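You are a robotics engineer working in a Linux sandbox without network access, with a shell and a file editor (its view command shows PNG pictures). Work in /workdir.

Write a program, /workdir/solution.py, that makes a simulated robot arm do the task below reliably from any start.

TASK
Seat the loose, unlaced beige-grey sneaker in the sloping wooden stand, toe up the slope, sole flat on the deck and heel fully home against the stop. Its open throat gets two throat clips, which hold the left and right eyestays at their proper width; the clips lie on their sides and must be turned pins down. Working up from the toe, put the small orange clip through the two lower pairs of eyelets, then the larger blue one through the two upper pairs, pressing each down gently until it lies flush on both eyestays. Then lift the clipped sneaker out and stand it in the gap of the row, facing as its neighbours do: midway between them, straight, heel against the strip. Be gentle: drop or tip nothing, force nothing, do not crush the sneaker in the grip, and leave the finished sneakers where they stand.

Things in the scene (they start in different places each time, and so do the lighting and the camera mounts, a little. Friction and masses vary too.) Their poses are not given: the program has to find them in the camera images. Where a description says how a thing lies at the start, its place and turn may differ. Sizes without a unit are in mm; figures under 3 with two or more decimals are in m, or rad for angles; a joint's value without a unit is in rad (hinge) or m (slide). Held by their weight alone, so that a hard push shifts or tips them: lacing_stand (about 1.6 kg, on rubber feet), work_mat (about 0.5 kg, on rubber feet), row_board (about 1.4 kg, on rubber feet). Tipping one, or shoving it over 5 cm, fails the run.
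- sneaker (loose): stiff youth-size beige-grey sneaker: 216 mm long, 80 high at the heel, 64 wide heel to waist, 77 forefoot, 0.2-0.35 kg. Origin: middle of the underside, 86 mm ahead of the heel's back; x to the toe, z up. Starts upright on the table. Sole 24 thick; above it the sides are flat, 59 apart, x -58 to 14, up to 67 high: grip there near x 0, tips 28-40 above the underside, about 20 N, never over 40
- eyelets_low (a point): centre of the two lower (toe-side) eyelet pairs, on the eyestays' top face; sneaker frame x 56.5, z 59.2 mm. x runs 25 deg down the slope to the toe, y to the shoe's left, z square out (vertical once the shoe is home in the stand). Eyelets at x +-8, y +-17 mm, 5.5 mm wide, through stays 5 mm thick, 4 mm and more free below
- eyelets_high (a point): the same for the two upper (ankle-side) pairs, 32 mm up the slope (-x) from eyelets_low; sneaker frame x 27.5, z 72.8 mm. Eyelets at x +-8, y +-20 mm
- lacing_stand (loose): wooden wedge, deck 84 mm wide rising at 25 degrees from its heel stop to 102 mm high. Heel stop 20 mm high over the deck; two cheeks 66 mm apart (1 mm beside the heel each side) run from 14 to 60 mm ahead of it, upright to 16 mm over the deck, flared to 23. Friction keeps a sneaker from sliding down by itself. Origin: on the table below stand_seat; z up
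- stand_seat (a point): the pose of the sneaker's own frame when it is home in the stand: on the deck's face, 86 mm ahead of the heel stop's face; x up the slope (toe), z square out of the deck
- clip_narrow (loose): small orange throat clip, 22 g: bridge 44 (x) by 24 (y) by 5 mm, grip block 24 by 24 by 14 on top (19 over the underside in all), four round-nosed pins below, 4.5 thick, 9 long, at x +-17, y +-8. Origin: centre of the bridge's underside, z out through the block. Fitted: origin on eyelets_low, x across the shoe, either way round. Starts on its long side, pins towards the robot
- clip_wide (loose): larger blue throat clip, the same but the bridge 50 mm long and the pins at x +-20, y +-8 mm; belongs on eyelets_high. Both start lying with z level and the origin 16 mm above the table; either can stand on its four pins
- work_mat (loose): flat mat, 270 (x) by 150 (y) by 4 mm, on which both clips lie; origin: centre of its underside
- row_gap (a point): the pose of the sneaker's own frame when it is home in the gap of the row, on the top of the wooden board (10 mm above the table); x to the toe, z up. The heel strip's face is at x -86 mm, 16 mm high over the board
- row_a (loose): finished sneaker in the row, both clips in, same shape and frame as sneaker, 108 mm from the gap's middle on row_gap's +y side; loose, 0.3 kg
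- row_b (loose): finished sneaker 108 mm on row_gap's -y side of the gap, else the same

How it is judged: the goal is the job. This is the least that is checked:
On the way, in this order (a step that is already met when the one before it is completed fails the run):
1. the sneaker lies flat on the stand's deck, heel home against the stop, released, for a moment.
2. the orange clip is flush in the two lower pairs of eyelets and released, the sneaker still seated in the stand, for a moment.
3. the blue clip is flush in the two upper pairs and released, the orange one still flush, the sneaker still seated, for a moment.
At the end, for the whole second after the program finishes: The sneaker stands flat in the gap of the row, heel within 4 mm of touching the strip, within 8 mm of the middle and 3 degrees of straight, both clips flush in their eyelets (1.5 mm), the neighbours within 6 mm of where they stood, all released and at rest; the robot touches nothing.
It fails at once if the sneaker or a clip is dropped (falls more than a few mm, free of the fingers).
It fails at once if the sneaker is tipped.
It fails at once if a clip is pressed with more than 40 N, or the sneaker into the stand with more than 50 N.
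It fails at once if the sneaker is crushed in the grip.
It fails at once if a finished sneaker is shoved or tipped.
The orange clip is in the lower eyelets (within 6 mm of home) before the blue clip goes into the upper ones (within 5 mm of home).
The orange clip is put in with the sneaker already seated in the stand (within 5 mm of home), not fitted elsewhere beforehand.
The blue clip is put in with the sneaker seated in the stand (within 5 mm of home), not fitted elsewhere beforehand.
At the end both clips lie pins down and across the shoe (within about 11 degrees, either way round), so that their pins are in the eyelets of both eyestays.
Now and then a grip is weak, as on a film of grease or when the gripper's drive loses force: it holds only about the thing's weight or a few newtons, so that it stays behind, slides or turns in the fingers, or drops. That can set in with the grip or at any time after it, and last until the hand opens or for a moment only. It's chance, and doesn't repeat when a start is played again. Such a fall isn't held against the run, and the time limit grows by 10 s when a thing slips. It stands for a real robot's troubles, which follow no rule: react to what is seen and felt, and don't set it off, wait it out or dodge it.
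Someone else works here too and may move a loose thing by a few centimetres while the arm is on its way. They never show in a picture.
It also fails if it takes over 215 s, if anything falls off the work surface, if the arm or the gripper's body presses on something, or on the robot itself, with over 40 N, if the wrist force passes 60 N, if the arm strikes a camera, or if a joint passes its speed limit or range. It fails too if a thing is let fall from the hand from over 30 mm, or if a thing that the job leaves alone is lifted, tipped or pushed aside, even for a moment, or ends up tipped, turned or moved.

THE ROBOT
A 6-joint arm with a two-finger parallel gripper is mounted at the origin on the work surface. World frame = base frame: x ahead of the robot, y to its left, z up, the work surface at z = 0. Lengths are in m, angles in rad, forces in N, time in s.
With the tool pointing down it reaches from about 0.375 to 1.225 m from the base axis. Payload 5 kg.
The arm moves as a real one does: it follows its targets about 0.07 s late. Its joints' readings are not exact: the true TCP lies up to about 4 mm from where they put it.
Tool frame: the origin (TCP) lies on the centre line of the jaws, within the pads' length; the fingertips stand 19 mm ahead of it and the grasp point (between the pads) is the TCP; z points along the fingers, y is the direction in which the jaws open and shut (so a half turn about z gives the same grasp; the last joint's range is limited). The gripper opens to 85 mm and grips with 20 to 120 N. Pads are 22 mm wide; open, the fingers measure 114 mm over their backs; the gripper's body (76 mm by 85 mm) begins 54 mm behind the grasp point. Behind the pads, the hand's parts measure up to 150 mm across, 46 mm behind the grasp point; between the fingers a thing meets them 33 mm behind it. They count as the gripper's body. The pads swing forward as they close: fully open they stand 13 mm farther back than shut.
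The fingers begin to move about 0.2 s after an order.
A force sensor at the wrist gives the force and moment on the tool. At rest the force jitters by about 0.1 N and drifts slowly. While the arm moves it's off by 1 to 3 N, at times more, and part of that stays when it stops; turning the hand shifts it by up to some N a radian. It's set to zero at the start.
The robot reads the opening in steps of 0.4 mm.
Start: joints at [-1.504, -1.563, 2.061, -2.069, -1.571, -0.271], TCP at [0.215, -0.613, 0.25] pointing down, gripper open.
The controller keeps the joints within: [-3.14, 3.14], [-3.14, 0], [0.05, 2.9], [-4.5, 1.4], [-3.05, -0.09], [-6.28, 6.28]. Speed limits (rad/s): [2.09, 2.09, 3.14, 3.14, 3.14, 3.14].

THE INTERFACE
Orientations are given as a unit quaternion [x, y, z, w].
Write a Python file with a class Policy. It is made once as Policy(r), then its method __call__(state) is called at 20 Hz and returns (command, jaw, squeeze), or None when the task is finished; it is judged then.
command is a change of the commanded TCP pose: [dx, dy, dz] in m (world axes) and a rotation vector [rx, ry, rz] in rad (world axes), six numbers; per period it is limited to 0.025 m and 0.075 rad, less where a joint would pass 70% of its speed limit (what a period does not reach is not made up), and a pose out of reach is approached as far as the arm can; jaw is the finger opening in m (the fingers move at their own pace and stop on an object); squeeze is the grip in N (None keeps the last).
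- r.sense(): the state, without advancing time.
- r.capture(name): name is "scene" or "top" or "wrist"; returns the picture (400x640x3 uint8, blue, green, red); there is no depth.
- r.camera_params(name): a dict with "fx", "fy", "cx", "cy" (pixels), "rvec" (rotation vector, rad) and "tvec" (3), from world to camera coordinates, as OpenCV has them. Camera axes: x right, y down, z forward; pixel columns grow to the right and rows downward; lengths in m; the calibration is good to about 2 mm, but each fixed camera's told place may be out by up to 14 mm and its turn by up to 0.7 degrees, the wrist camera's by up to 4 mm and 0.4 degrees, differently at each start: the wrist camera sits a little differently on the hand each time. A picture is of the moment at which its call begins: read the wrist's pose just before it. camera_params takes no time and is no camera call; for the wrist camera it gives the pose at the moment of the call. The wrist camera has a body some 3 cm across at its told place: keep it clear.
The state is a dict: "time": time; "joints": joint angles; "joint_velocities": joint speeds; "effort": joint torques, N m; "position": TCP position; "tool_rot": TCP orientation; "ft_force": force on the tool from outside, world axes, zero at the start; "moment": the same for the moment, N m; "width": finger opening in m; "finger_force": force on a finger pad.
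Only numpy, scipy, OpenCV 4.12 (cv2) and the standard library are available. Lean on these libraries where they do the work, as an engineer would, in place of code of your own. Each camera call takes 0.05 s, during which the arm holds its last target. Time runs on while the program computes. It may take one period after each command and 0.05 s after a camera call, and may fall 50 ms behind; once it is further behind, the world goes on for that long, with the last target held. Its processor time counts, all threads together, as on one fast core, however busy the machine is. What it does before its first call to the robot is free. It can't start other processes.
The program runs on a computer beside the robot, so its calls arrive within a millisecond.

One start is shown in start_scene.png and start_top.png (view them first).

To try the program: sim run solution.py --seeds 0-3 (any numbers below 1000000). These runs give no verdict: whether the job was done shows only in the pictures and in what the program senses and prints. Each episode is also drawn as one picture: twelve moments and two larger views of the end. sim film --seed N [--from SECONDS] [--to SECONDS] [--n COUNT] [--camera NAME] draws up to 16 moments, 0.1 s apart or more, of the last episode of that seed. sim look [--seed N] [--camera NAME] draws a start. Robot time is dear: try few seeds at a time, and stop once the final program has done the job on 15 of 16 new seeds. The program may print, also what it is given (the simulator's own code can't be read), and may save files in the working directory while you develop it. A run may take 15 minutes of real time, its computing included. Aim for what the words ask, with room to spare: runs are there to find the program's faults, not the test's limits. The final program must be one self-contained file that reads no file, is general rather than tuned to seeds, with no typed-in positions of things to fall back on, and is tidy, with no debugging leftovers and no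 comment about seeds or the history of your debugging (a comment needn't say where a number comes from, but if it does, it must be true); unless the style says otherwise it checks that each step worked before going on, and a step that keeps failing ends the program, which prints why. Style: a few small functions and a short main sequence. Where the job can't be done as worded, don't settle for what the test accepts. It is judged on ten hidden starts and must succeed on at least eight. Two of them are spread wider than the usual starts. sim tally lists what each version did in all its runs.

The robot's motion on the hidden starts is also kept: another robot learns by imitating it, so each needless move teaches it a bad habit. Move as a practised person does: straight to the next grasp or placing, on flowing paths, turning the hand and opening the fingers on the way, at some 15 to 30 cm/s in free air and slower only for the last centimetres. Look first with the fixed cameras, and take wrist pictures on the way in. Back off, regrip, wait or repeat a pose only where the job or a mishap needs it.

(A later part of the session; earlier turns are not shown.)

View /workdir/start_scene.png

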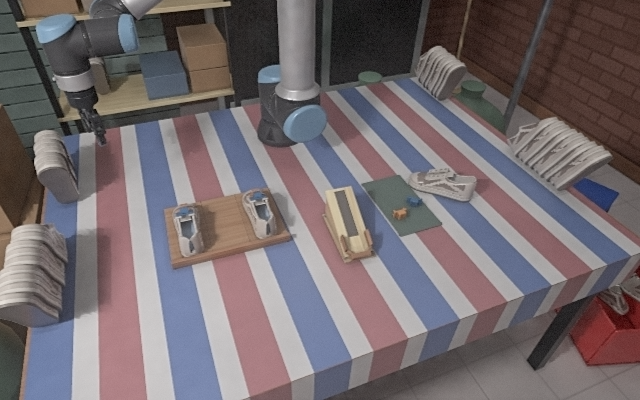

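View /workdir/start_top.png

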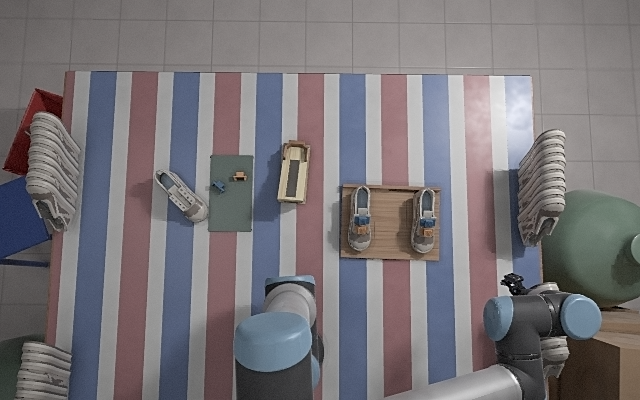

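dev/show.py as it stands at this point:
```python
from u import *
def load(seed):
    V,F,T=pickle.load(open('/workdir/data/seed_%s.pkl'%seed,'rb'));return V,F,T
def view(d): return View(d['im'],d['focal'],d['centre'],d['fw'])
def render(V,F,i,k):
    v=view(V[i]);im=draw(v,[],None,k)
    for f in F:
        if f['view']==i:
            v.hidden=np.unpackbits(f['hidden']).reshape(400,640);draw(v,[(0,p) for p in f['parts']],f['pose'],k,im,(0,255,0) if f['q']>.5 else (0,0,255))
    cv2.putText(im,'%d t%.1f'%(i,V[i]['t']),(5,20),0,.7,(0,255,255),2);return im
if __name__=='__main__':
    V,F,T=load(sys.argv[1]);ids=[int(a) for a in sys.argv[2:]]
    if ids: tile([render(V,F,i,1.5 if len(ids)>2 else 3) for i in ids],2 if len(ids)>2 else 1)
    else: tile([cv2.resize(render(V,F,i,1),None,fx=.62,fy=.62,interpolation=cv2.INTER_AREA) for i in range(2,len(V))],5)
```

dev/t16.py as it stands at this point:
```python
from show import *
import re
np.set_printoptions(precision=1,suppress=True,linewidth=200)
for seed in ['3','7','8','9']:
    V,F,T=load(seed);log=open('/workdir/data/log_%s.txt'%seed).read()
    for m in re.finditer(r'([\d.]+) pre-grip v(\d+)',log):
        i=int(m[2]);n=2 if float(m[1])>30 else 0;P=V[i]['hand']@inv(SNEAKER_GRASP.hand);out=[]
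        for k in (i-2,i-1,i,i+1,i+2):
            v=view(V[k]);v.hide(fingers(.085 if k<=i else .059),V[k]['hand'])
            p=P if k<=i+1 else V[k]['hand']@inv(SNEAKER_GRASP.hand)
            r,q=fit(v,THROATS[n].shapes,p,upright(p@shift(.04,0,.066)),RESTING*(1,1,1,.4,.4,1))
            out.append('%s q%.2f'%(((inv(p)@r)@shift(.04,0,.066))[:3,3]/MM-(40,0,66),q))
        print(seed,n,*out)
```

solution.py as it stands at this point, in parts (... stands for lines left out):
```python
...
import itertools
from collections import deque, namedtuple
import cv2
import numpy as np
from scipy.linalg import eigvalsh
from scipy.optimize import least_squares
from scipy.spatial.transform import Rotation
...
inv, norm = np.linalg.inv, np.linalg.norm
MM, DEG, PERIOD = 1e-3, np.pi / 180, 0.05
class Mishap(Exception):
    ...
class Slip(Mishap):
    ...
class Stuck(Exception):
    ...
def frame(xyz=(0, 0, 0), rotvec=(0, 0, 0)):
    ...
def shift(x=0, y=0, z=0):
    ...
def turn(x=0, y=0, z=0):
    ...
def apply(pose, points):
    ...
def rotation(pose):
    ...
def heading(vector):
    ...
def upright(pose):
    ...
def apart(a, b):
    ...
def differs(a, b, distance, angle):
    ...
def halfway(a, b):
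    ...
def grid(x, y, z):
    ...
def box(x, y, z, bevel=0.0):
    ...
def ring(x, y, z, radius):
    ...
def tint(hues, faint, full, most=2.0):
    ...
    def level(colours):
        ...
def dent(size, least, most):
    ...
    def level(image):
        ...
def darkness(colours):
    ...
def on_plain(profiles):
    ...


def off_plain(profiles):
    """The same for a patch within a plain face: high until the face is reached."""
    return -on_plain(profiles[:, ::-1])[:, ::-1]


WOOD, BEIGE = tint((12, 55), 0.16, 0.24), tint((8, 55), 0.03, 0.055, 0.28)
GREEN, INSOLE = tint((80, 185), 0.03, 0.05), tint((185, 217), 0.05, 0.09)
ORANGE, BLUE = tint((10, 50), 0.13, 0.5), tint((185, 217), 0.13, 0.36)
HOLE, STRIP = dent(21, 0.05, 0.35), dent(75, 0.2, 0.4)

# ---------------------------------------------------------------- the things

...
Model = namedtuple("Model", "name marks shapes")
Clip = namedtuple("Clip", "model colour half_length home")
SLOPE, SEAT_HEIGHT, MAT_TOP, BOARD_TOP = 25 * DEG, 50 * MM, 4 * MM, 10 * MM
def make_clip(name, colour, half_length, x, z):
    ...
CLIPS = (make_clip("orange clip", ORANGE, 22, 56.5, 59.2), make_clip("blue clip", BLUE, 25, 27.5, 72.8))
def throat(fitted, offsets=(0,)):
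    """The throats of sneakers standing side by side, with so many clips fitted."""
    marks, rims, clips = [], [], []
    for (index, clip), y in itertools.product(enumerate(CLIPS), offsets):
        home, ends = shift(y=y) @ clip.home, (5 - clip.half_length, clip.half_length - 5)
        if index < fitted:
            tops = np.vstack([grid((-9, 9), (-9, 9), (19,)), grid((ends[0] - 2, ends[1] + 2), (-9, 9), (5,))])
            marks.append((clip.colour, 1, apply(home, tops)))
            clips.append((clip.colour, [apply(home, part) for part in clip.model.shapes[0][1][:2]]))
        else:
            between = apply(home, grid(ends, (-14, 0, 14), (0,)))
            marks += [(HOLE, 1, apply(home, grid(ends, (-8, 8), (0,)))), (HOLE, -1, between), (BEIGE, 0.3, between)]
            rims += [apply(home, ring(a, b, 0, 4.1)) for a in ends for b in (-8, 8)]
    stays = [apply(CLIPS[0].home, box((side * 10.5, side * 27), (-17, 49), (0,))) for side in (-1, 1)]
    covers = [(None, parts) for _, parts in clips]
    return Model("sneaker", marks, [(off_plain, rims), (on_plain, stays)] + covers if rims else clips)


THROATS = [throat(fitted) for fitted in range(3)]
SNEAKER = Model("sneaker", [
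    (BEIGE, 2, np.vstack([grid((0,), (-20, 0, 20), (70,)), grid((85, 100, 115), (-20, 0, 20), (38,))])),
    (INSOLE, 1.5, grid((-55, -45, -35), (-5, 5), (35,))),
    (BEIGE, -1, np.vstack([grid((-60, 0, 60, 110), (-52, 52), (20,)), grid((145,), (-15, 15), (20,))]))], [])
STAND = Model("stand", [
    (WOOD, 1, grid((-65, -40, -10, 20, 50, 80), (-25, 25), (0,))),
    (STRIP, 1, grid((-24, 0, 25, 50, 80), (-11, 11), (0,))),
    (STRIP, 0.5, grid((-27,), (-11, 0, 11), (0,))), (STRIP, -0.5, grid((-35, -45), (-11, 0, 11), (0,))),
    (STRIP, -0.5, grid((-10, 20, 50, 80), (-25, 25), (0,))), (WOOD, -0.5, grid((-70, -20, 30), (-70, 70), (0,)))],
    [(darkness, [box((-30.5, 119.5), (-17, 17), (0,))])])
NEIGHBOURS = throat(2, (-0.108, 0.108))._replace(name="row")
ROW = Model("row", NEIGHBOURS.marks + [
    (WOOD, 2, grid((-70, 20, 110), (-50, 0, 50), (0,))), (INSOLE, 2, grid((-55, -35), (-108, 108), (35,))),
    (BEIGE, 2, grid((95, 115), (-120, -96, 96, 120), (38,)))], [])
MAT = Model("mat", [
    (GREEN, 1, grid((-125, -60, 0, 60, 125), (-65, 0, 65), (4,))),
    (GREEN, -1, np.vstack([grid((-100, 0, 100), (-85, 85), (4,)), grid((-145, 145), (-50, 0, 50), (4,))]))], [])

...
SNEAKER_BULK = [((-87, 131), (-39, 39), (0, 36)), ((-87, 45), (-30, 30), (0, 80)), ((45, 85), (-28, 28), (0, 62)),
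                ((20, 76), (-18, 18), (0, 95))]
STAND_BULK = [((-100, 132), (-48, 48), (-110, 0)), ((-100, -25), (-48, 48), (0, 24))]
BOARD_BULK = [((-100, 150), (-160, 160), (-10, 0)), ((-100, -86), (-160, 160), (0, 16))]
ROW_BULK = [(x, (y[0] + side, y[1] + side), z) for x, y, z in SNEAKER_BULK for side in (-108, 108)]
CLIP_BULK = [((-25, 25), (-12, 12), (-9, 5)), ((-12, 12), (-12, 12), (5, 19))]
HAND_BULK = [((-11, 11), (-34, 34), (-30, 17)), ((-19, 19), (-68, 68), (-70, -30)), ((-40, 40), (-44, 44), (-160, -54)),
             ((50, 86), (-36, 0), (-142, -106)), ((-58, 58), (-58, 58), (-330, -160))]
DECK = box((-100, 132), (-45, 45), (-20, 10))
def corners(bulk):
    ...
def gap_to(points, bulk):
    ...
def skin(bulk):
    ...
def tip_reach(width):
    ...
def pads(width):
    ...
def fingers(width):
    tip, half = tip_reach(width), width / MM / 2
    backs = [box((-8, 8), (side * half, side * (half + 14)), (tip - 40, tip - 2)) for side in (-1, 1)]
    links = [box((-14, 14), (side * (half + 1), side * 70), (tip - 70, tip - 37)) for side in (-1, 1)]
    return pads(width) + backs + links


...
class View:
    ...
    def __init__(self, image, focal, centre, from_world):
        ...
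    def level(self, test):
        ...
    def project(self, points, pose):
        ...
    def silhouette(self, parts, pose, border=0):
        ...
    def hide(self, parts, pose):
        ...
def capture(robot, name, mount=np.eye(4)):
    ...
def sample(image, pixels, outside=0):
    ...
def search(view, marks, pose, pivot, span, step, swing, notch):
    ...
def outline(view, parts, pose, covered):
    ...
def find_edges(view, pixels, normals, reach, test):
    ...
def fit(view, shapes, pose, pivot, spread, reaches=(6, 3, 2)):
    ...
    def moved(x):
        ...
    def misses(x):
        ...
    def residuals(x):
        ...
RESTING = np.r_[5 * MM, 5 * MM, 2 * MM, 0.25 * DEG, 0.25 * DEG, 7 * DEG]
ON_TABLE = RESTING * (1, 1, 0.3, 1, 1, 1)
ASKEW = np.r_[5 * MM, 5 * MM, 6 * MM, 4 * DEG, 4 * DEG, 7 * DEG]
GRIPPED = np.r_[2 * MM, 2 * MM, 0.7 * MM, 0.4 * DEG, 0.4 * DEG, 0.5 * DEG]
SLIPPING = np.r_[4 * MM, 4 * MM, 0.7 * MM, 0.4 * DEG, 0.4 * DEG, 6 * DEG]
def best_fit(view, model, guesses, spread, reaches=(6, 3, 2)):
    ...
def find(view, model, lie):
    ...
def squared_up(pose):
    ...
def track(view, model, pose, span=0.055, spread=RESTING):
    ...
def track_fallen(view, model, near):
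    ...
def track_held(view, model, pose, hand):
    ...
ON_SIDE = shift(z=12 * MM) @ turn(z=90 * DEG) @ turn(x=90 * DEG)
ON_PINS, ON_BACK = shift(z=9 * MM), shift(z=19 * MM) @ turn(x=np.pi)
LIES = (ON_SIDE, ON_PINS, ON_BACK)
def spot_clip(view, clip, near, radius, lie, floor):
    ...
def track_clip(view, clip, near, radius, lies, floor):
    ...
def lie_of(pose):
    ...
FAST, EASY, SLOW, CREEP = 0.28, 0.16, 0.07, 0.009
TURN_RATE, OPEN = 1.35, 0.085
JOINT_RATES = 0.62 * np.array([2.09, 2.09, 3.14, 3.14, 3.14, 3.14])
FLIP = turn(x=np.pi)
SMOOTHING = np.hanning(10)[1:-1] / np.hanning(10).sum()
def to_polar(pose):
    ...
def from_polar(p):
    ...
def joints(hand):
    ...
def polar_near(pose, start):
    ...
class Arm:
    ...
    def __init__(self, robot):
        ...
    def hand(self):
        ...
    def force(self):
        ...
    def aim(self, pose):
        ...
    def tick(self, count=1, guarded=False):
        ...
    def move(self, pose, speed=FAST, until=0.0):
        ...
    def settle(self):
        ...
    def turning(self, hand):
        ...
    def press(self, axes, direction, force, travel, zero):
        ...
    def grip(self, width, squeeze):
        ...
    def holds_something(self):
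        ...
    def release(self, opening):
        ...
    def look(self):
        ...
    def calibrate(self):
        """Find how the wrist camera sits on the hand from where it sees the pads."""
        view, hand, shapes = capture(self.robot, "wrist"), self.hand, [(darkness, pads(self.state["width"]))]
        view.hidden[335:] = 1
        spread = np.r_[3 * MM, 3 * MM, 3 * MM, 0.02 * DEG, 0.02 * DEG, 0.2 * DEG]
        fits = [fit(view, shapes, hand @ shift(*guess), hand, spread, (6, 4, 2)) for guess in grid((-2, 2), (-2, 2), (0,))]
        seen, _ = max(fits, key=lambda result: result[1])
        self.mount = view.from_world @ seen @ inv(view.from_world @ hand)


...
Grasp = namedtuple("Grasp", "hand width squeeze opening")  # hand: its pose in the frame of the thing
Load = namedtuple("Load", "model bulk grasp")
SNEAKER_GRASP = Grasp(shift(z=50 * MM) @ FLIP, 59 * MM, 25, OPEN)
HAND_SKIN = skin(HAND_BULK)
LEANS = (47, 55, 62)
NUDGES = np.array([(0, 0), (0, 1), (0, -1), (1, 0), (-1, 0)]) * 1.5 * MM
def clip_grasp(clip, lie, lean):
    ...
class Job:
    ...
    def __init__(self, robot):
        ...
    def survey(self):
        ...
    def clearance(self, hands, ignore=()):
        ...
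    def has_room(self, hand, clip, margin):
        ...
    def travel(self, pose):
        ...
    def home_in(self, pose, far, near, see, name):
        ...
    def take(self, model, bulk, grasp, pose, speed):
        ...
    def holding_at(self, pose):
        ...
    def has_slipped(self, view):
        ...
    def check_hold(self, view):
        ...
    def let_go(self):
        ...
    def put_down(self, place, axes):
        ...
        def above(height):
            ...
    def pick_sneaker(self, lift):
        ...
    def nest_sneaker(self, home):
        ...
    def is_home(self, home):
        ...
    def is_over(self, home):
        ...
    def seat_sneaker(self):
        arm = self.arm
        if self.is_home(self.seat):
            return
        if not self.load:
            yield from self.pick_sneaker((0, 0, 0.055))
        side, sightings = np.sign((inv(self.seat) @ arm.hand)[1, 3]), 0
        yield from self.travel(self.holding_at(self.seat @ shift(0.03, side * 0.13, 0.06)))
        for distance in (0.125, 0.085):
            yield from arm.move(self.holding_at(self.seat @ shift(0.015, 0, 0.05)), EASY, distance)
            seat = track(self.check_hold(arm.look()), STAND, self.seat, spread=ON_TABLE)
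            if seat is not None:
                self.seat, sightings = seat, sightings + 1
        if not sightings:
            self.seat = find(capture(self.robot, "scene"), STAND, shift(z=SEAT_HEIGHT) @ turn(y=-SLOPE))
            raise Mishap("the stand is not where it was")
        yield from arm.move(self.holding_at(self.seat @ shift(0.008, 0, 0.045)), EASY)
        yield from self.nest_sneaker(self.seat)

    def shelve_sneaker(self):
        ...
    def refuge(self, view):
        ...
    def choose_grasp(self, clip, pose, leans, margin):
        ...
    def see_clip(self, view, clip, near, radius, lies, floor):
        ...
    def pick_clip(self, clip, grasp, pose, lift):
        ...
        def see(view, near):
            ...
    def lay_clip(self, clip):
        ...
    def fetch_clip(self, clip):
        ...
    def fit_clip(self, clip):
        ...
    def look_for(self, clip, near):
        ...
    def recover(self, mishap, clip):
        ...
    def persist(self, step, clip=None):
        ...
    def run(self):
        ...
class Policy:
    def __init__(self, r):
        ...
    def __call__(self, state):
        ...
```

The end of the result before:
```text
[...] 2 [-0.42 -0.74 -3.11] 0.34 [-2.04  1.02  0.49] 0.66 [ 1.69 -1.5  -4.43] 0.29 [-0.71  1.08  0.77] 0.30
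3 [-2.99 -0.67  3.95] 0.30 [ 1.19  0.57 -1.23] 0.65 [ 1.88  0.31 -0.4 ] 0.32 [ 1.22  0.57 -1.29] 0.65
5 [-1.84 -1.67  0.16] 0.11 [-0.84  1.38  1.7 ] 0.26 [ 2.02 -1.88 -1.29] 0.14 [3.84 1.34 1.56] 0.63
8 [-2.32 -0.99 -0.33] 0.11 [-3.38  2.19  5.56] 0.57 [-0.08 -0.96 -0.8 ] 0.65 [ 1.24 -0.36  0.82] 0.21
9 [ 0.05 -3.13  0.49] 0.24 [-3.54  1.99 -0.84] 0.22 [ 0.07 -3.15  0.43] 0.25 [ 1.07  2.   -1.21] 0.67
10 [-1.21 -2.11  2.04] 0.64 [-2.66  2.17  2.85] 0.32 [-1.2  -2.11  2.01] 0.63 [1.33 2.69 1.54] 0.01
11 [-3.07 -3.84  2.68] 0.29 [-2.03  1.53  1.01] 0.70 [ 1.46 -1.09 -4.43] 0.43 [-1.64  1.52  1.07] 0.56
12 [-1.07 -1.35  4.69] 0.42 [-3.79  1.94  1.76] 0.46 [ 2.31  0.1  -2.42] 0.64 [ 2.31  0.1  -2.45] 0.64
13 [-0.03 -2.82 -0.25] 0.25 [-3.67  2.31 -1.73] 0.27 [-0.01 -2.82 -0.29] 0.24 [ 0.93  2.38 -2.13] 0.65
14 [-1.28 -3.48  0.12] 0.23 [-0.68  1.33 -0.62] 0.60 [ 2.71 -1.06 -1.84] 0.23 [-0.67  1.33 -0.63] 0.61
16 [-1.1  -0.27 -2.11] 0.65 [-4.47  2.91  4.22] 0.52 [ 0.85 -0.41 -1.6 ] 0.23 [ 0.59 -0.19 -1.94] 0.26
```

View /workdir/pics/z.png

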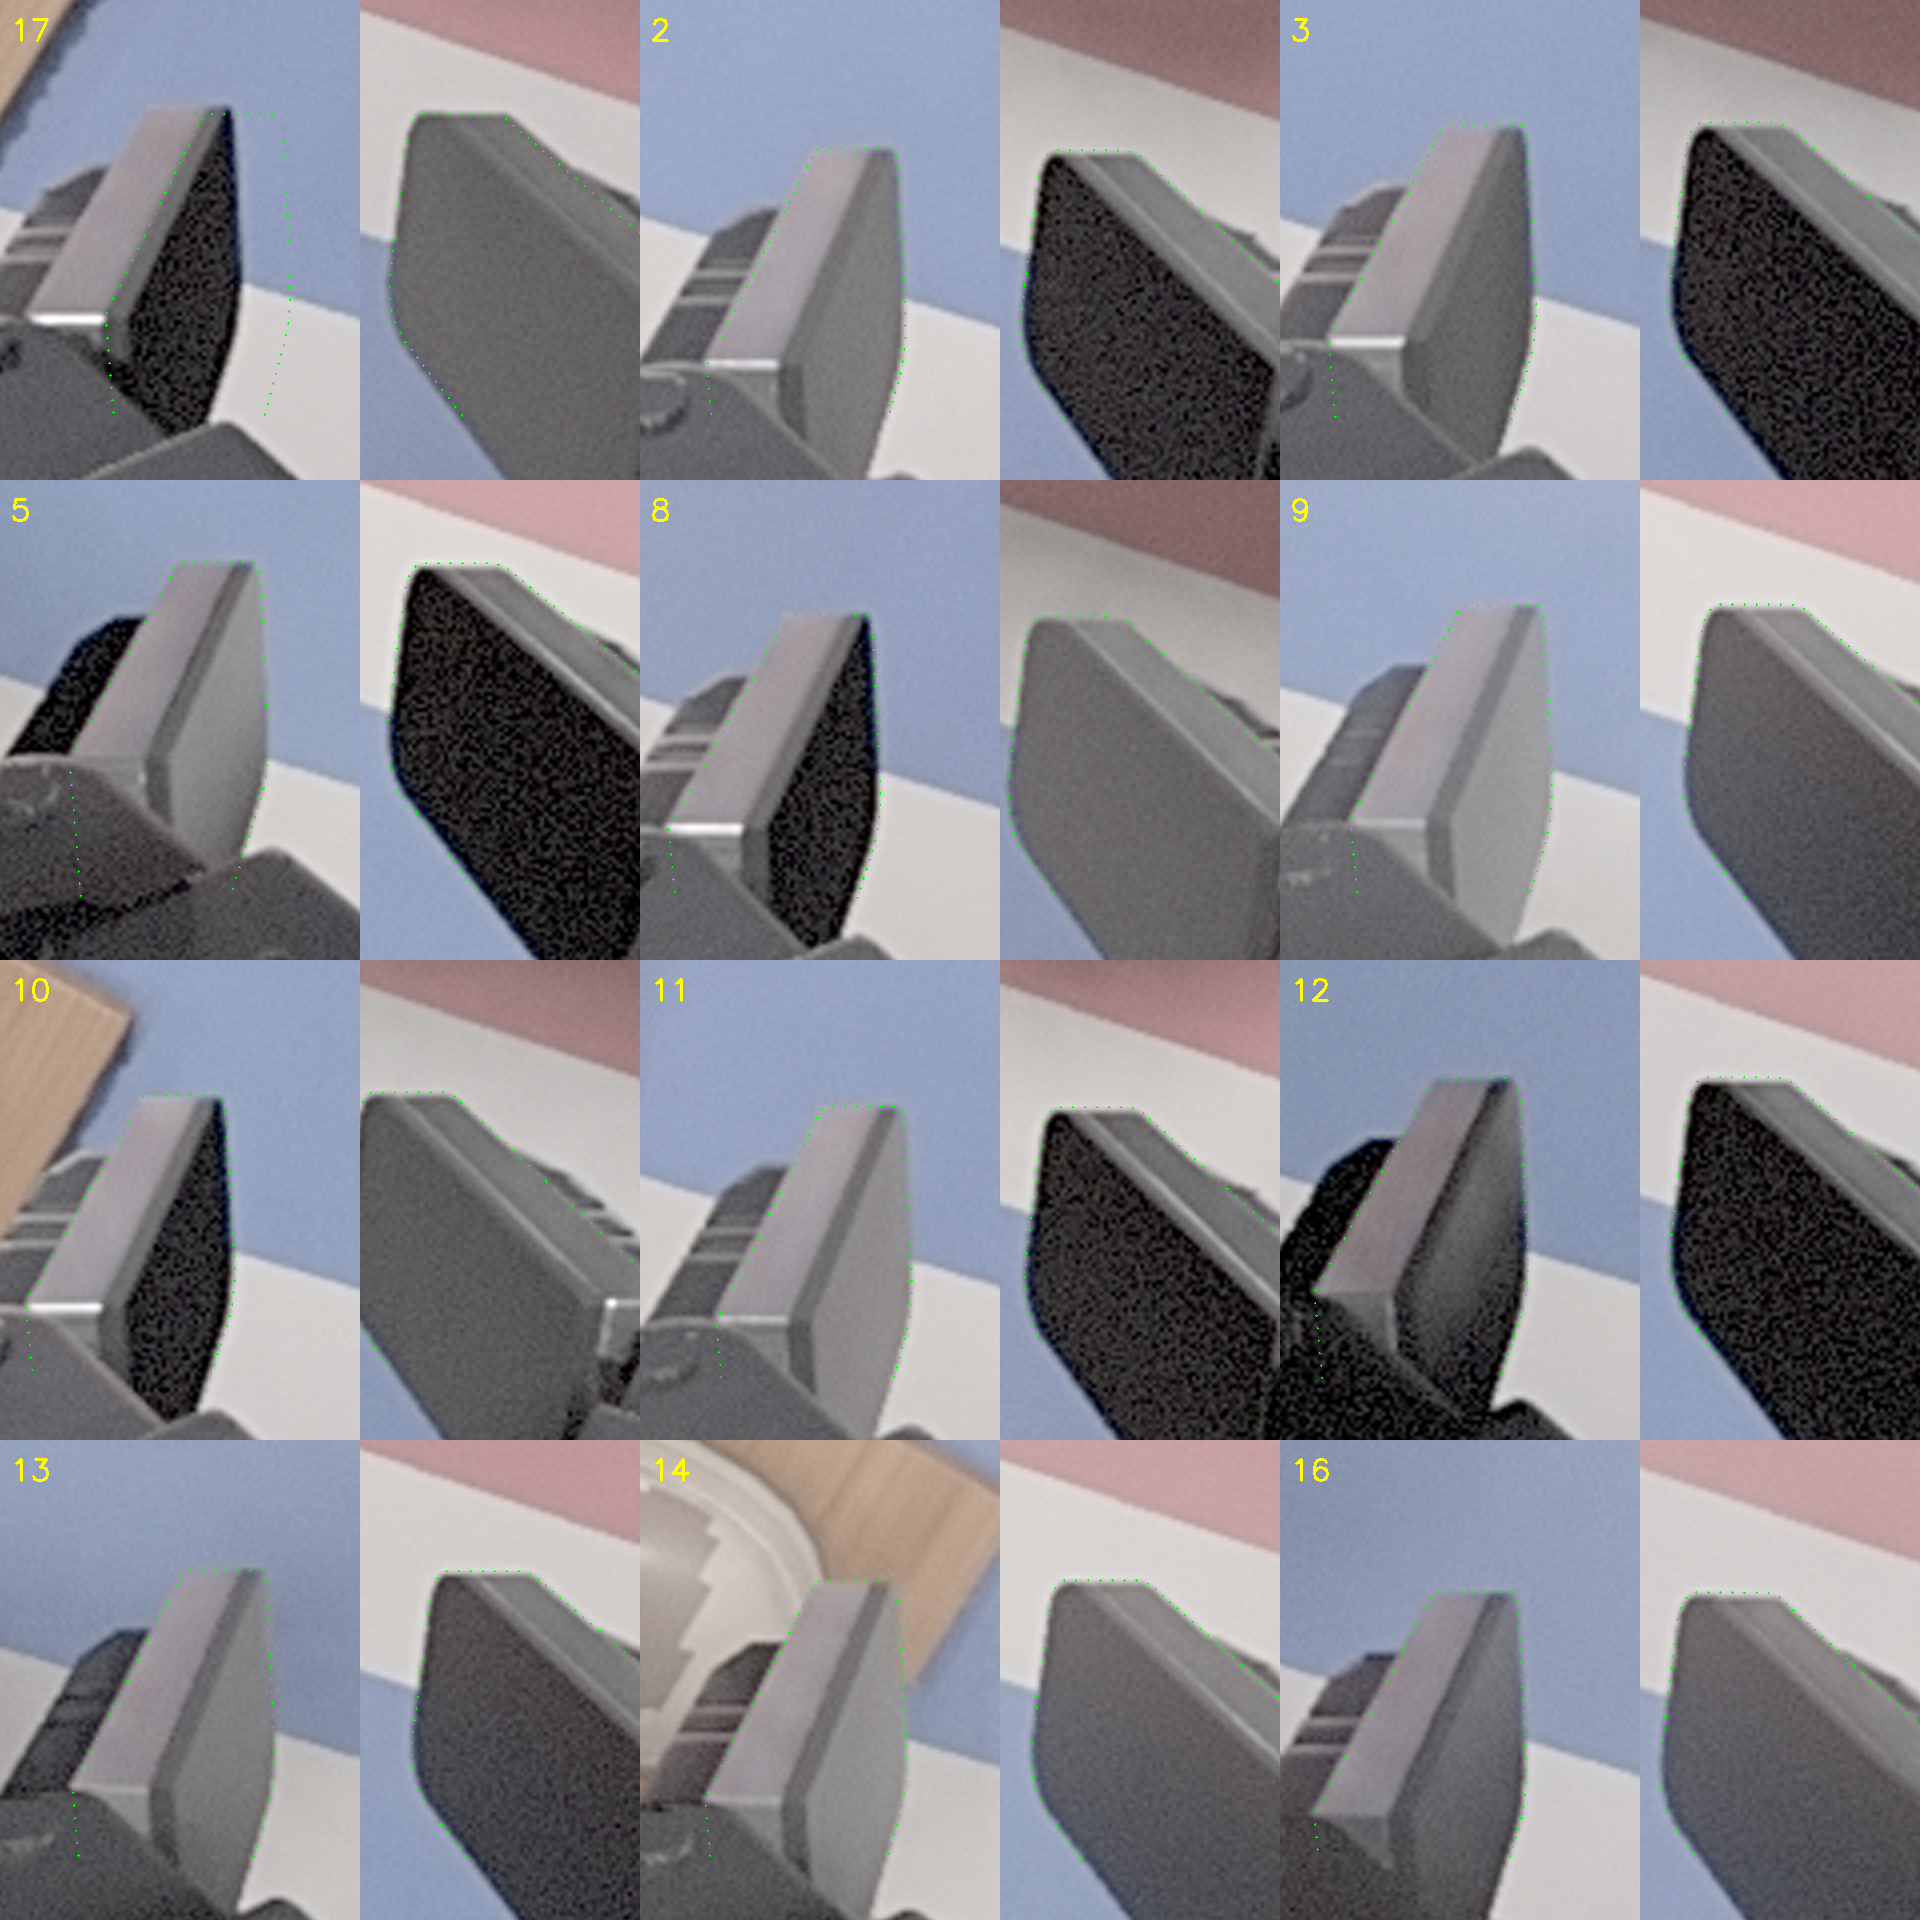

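```bash
cd /workdir && python3 - <<'E'
s=open('solution.py').read()
def rep(a,b,n=1):
    global s
    assert s.count(a)>=1,a
    assert n!=1 or s.count(a)==1,a
    s=s.replace(a,b)
rep("WOOD, BEIGE = tint((12, 55), 0.16, 0.24), tint((8, 55), 0.03, 0.055, 0.28)","WOOD, PALE_WOOD = tint((12, 55), 0.16, 0.24), tint((12, 55), 0.07, 0.13)\nBEIGE = tint((8, 55), 0.03, 0.055, 0.28)")
a=s.index('STAND = Model(');b=s.index('NEIGHBOURS =')
s=s[:a]+'''STAND = Model("stand", [
    (PALE_WOOD, 1, grid((-70, -45, -10, 30, 70, 110), (-25, 25), (0,))),
    (WOOD, 0.5, np.vstack([grid((-91,), (-20, 0, 20), (15,)), grid((-60, -40), (-37, 37), (15,))])),
    (STRIP, 1, grid((-20, 10, 45, 80, 110), (-11, 11), (0,))), (STRIP, -0.6, grid((-10, 30, 70, 110), (-25, 25), (0,))),
    (STRIP, 0.6, grid((-27, 116), (-11, 0, 11), (0,))), (STRIP, -0.6, grid((-40, -34, 123, 126), (-11, 0, 11), (0,))),
    (PALE_WOOD, -0.5, np.vstack([grid((-70, -20, 30), (-70, 70), (0,)), grid((165, 185), (-20, 20), (0,))]))],
    [(darkness, [box((-30.5, 119.5), (-17, 17), (0,))])])
'''+s[b:]
rep('''    links = [box((-14, 14), (side * (half + 1), side * 70), (tip - 70, tip - 37)) for side in (-1, 1)]
''','''    links = [np.vstack([grid((-14, 14), (side * (half + 1), side * (half + 20)), (tip - 37,)),
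                        grid((-14, 14), (side * (half + 1), side * 70), (tip - 70,))]) for side in (-1, 1)]
''')
rep('''        fits = [fit(view, shapes, hand @ shift(*guess), hand, spread, (6, 4, 2)) for guess in grid((-2, 2), (-2, 2), (0,))]
''','''        guesses = grid((-3, 0, 3), (-3.6, -1.2, 1.2, 3.6), (-2, 2))
        fits = [fit(view, shapes, hand @ shift(*guess), hand, spread, (8, 4, 2)) for guess in guesses]
''')
rep("self.seat @ shift(0.03, side * 0.13, 0.06)","self.seat @ shift(0.015, side * 0.13, 0.06)")
open('solution.py','w').write(s)
E
cat > dev/t17.py <<'E'
from show import *
np.set_printoptions(precision=1,suppress=True,linewidth=200)
class R:
    def __init__(s,V,T): s.V,s.T=V,T
    def sense(s): return s.T[0]['st']
    def capture(s,n): return s.V[n=='wrist']['im']
    def camera_params(s,n):
        d=s.V[n=='wrist'];return dict(fx=d['focal'][0],fy=d['focal'][1],cx=d['centre'][0],cy=d['centre'][1],tvec=d['fw'][:3,3],rvec=rotation(d['fw']))
def robots():
    for f in sorted(glob.glob('/workdir/data/seed_[0-9]*.pkl')):
        s=f.split('_')[-1][:-4]
        if s.isdigit() and int(s)>=14:
            V,F,T=load(s);yield s,R(V,T)
    for f in sorted(glob.glob('/workdir/data/start_*')): yield f[-4:],Fake(pickle.load(open(f,'rb')))
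if __name__=='__main__':
  of=S.fit;log=[]
  def ff(*a):
    r=of(*a);log.append(r);return r
  S.fit=ff
  for s,r in robots():
    j=Job(r);t=time.process_time();j.survey();t1=time.process_time();log.clear();j.arm.calibrate();t2=time.process_time()
    b=max(log,key=lambda r:r[1]);same=[r for r in log if apart(r[0],b[0])<.4*MM];oth=max([r[1] for r in log if apart(r[0],b[0])>1*MM]+[0])
    v=capture(r,'top');sc=search(v,STAND.marks,j.seat,upright(j.seat),.003,.003,.02,.02)[1];p=upright(j.seat)@turn(z=np.pi)@inv(upright(j.seat))@j.seat
    rv=search(v,STAND.marks,p,upright(p),.12,.005,.2,.05)[1]
    print(s,'t%.2f %.2f'%(t1-t,t2-t1),(inv(j.arm.hand)@b[0])[:3,3]/MM,'q%.2f n%d other%.2f'%(b[1],len(same),oth),'seat',j.seat[:2,3]/MM,'%.0f'%(heading(-j.seat[:3,0])/DEG),'%.2f rev %.2f'%(sc,rv),'row',j.gap[:2,3]/MM,'%.0f'%(heading(-j.gap[:3,0])/DEG))
E
cd dev; python3 t17.py
cat > t18.py <<'E'
from show import *
import re
np.set_printoptions(precision=1,suppress=True,linewidth=200)
ims=[]
for s in '2 3 5 7 8 9 10 11 12 13 14 15 16 17'.split():
    V,F,T=load(s);log=open('/workdir/data/log_%s.txt'%s).read()
    for m in list(re.finditer(r'track stand v(\d+)',log))[-2:] if s!='16' else list(re.finditer(r'track stand v(\d+)',log)):
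        i=int(m[1]);v=view(V[i]);h=V[i]['hand'];v.hide(fingers(.059),h);v.hide(corners(SNEAKER_BULK),h@inv(SNEAKER_GRASP.hand))
        f=[f for f in F if f['view']==i and f['tests']==['darkness']];st=f[0]['start'];st[2,3]=.05
        r=track(v,STAND,st,spread=ON_TABLE);out=[]
        for d in ((.02,.01),(-.02,.01),(.03,-.02)):
            r2=track(v,STAND,shift(*d)@st,spread=ON_TABLE);out.append(None if r2 is None or r is None else round(apart(r,r2)/MM,1))
        print(s,i,None if r is None else (r[:3,3]/MM,round(heading(-r[:3,0])/DEG,1)),out)
        if s in('11','16','17','2'):
            im=draw(v,STAND.shapes,r,1);im[v.hidden>0,2]=160;ims.append(im)
tile(ims[:9],3)
E
python3 t18.py
```

View /workdir/pics/z.png

```text
14 t0.48 0.26 [-0.7  1.3 -0.7] q0.61 n9 other0.56 seat [670.   33.3] 7 0.95 rev 0.70 row [ 433.3 -376.7] -13
15 t0.46 0.24 [ 1.7 -3.2 -2.4] q0.68 n8 other0.46 seat [620. -30.] -3 0.96 rev 0.61 row [ 613.3 -363.3] -10
16 t0.45 0.25 [-1.1 -0.3 -2.2] q0.66 n10 other0.53 seat [636.7  46.7] 13 0.97 rev 0.65 row [ 433.3 -266.7] -3
17 t0.44 0.26 [ 3.2 -0.2 -2.6] q0.65 n6 other0.47 seat [606.7  53.3] 3 0.94 rev 0.66 row [ 476.7 -403.3] -13
.pkl t0.44 0.25 [-0.5 -2.3 -0.6] q0.66 n10 other0.52 seat [486.7 -90. ] 13 0.96 rev 0.65 row [ 396.7 -373.3] -0
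.pkl t0.45 0.24 [-1.1  1.7 -0.9] q0.68 n11 other0.47 seat [646.7 -40. ] 7 0.97 rev 0.67 row [ 556.7 -380. ] -17
.pkl t0.45 0.25 [ 1.2  0.6 -1.3] q0.67 n8 other0.59 seat [436.7 -90. ] 7 0.95 rev 0.69 row [ 576.7 -433.3] -7
.pkl t0.45 0.25 [-2.   1.   0.6] q0.69 n9 other0.63 seat [473.3 -60. ] -13 0.99 rev 0.73 row [ 633.3 -353.3] -10
.pkl t0.44 0.25 [2.  0.5 3.2] q0.63 n5 other0.53 seat [533.3  46.7] -10 0.95 rev 0.67 row [ 613.3 -300. ] -3
.pkl t0.44 0.24 [3.8 1.3 1.6] q0.64 n4 other0.48 seat [500. 100.] -13 0.97 rev 0.67 row [ 573.3 -320. ] -7
.pkl t0.45 0.24 [ 0.9  1.7 -2.8] q0.65 n7 other0.48 seat [643.3 -83.3] 17 0.96 rev 0.68 row [ 470.  -416.7] 3
.pkl t0.45 0.24 [ 0.9 -0.7 -0.8] q0.66 n7 other0.49 seat [636.7  43.3] 10 0.93 rev 0.73 row [ 590.  -273.3] -13
.pkl t0.45 0.24 [-0.1 -1.  -0.8] q0.68 n10 other0.57 seat [450.   43.3] -3 0.95 rev 0.70 row [ 586.7 -396.7] -0
.pkl t0.45 0.24 [ 1.1  2.  -1.2] q0.69 n9 other0.45 seat [613.3 -50. ] -10 0.99 rev 0.70 row [ 573.3 -423.3] -13
.pkl t0.45 0.25 [-1.2 -2.1  2.1] q0.65 n9 other0.40 seat [546.7  33.3] -3 0.97 rev 0.67 row [ 476.7 -366.7] -10
.pkl t0.48 0.25 [-2.   1.5  1.1] q0.70 n10 other0.56 seat [526.7 -56.7] -10 0.97 rev 0.68 row [ 483.3 -416.7] -0
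.pkl t0.45 0.26 [ 2.3  0.1 -2.4] q0.69 n8 other0.53 seat [473.3 100. ] -13 0.97 rev 0.64 row [ 613.3 -303.3] -3
.pkl t0.45 0.25 [ 1.   2.4 -2.1] q0.66 n8 other0.40 seat [526.7  76.7] -17 0.98 rev 0.69 row [ 540. -310.] -13
2 5 (array([463.1, -61.8,  50.7]), np.float64(-13.0)) [np.float64(0.0), np.float64(0.0), np.float64(0.0)]
2 6 (array([463.4, -61.9,  50.6]), np.float64(-12.9)) [np.float64(0.1), np.float64(0.1), np.float64(0.1)]
3 14 (array([439. , -80.8,  50.9]), np.float64(6.0)) [np.float64(0.0), np.float64(0.0), np.float64(0.0)]
3 15 (array([438.7, -80.9,  50.2]), np.float64(6.1)) [np.float64(0.0), np.float64(0.0), np.float64(0.0)]
5 5 (array([496. , 105.1,  51. ]), np.float64(-11.8)) [np.float64(0.1), np.float64(0.1), np.float64(0.1)]
5 6 (array([496.1, 105.3,  50.8]), np.float64(-11.7)) [np.float64(0.0), np.float64(0.0), np.float64(0.0)]
7 7 (array([633.5,  47.8,  50.5]), np.float64(9.0)) [np.float64(0.0), np.float64(0.0), np.float64(0.0)]
7 8 (array([633.7,  47.8,  50.5]), np.float64(9.1)) [np.float64(0.0), np.float64(0.0), np.float64(0.0)]
8 7 (array([448.8,  50.1,  50.6]), np.float64(-3.9)) [np.float64(0.0), np.float64(0.0), np.float64(0.0)]
8 8 (array([449.1,  50.1,  50.4]), np.float64(-3.8)) [np.float64(0.0), np.float64(0.0), np.float64(0.0)]
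9 7 (array([598.7, -56.5,  50.5]), np.float64(-10.8)) [np.float64(0.0), np.float64(0.0), np.float64(0.0)]
9 8 (array([598.8, -56.4,  50.4]), np.float64(-10.6)) [np.float64(0.0), np.float64(0.0), np.float64(0.0)]
10 11 (array([550.8,  18. ,  50.7]), np.float64(3.1)) [np.float64(0.0), np.float64(0.0), np.float64(0.0)]
10 12 (array([551. ,  18.3,  50.8]), np.float64(3.3)) [np.float64(0.0), np.float64(0.0), np.float64(0.0)]
11 20 None [None, None, None]
11 21 (array([542.9, -49. ,  50. ]), np.float64(-9.3)) [np.float64(0.0), np.float64(0.0), np.float64(0.0)]
12 5 (array([470.5,  89.7,  50.6]), np.float64(-11.4)) [np.float64(0.0), np.float64(0.0), np.float64(0.0)]
12 6 (array([470.8,  89.8,  50.6]), np.float64(-11.2)) [np.float64(0.0), np.float64(0.0), np.float64(0.0)]
13 6 (array([511. ,  66.9,  50.2]), np.float64(-14.4)) [np.float64(0.0), np.float64(0.0), np.float64(0.0)]
13 7 (array([511.3,  66.8,  50.3]), np.float64(-14.3)) [np.float64(0.0), np.float64(0.0), np.float64(0.0)]
14 5 (array([671.1,  20.8,  50.6]), np.float64(4.7)) [np.float64(0.0), np.float64(0.0), np.float64(0.0)]
14 6 (array([671.3,  21. ,  50.7]), np.float64(4.8)) [None, None, None]
15 5 (array([620.9, -36. ,  50.2]), np.float64(-4.7)) [np.float64(1.9), np.float64(1.9), np.float64(1.9)]
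15 6 (array([620.1, -37.5,  49.8]), np.float64(-4.0)) [np.float64(0.1), np.float64(0.1), np.float64(0.1)]
16 6 (array([643.1,  65.9,  50.1]), np.float64(13.0)) [np.float64(0.0), np.float64(0.0), np.float64(0.0)]
16 7 (array([634.2,  62.9,  50.3]), np.float64(13.1)) [None, None, None]
16 14 (array([634. ,  62.6,  50. ]), np.float64(13.1)) [None, None, None]
16 15 (array([643.5,  66. ,  50. ]), np.float64(13.1)) [np.float64(0.0), np.float64(0.0), np.float64(0.0)]
17 17 (array([621.5,  28.8,  50.5]), np.float64(11.3)) [np.float64(0.1), np.float64(0.1), np.float64(0.1)]
17 18 (array([621.6,  28.3,  50.5]), np.float64(11.2)) [np.float64(0.1), np.float64(0.1), np.float64(0.1)]
```

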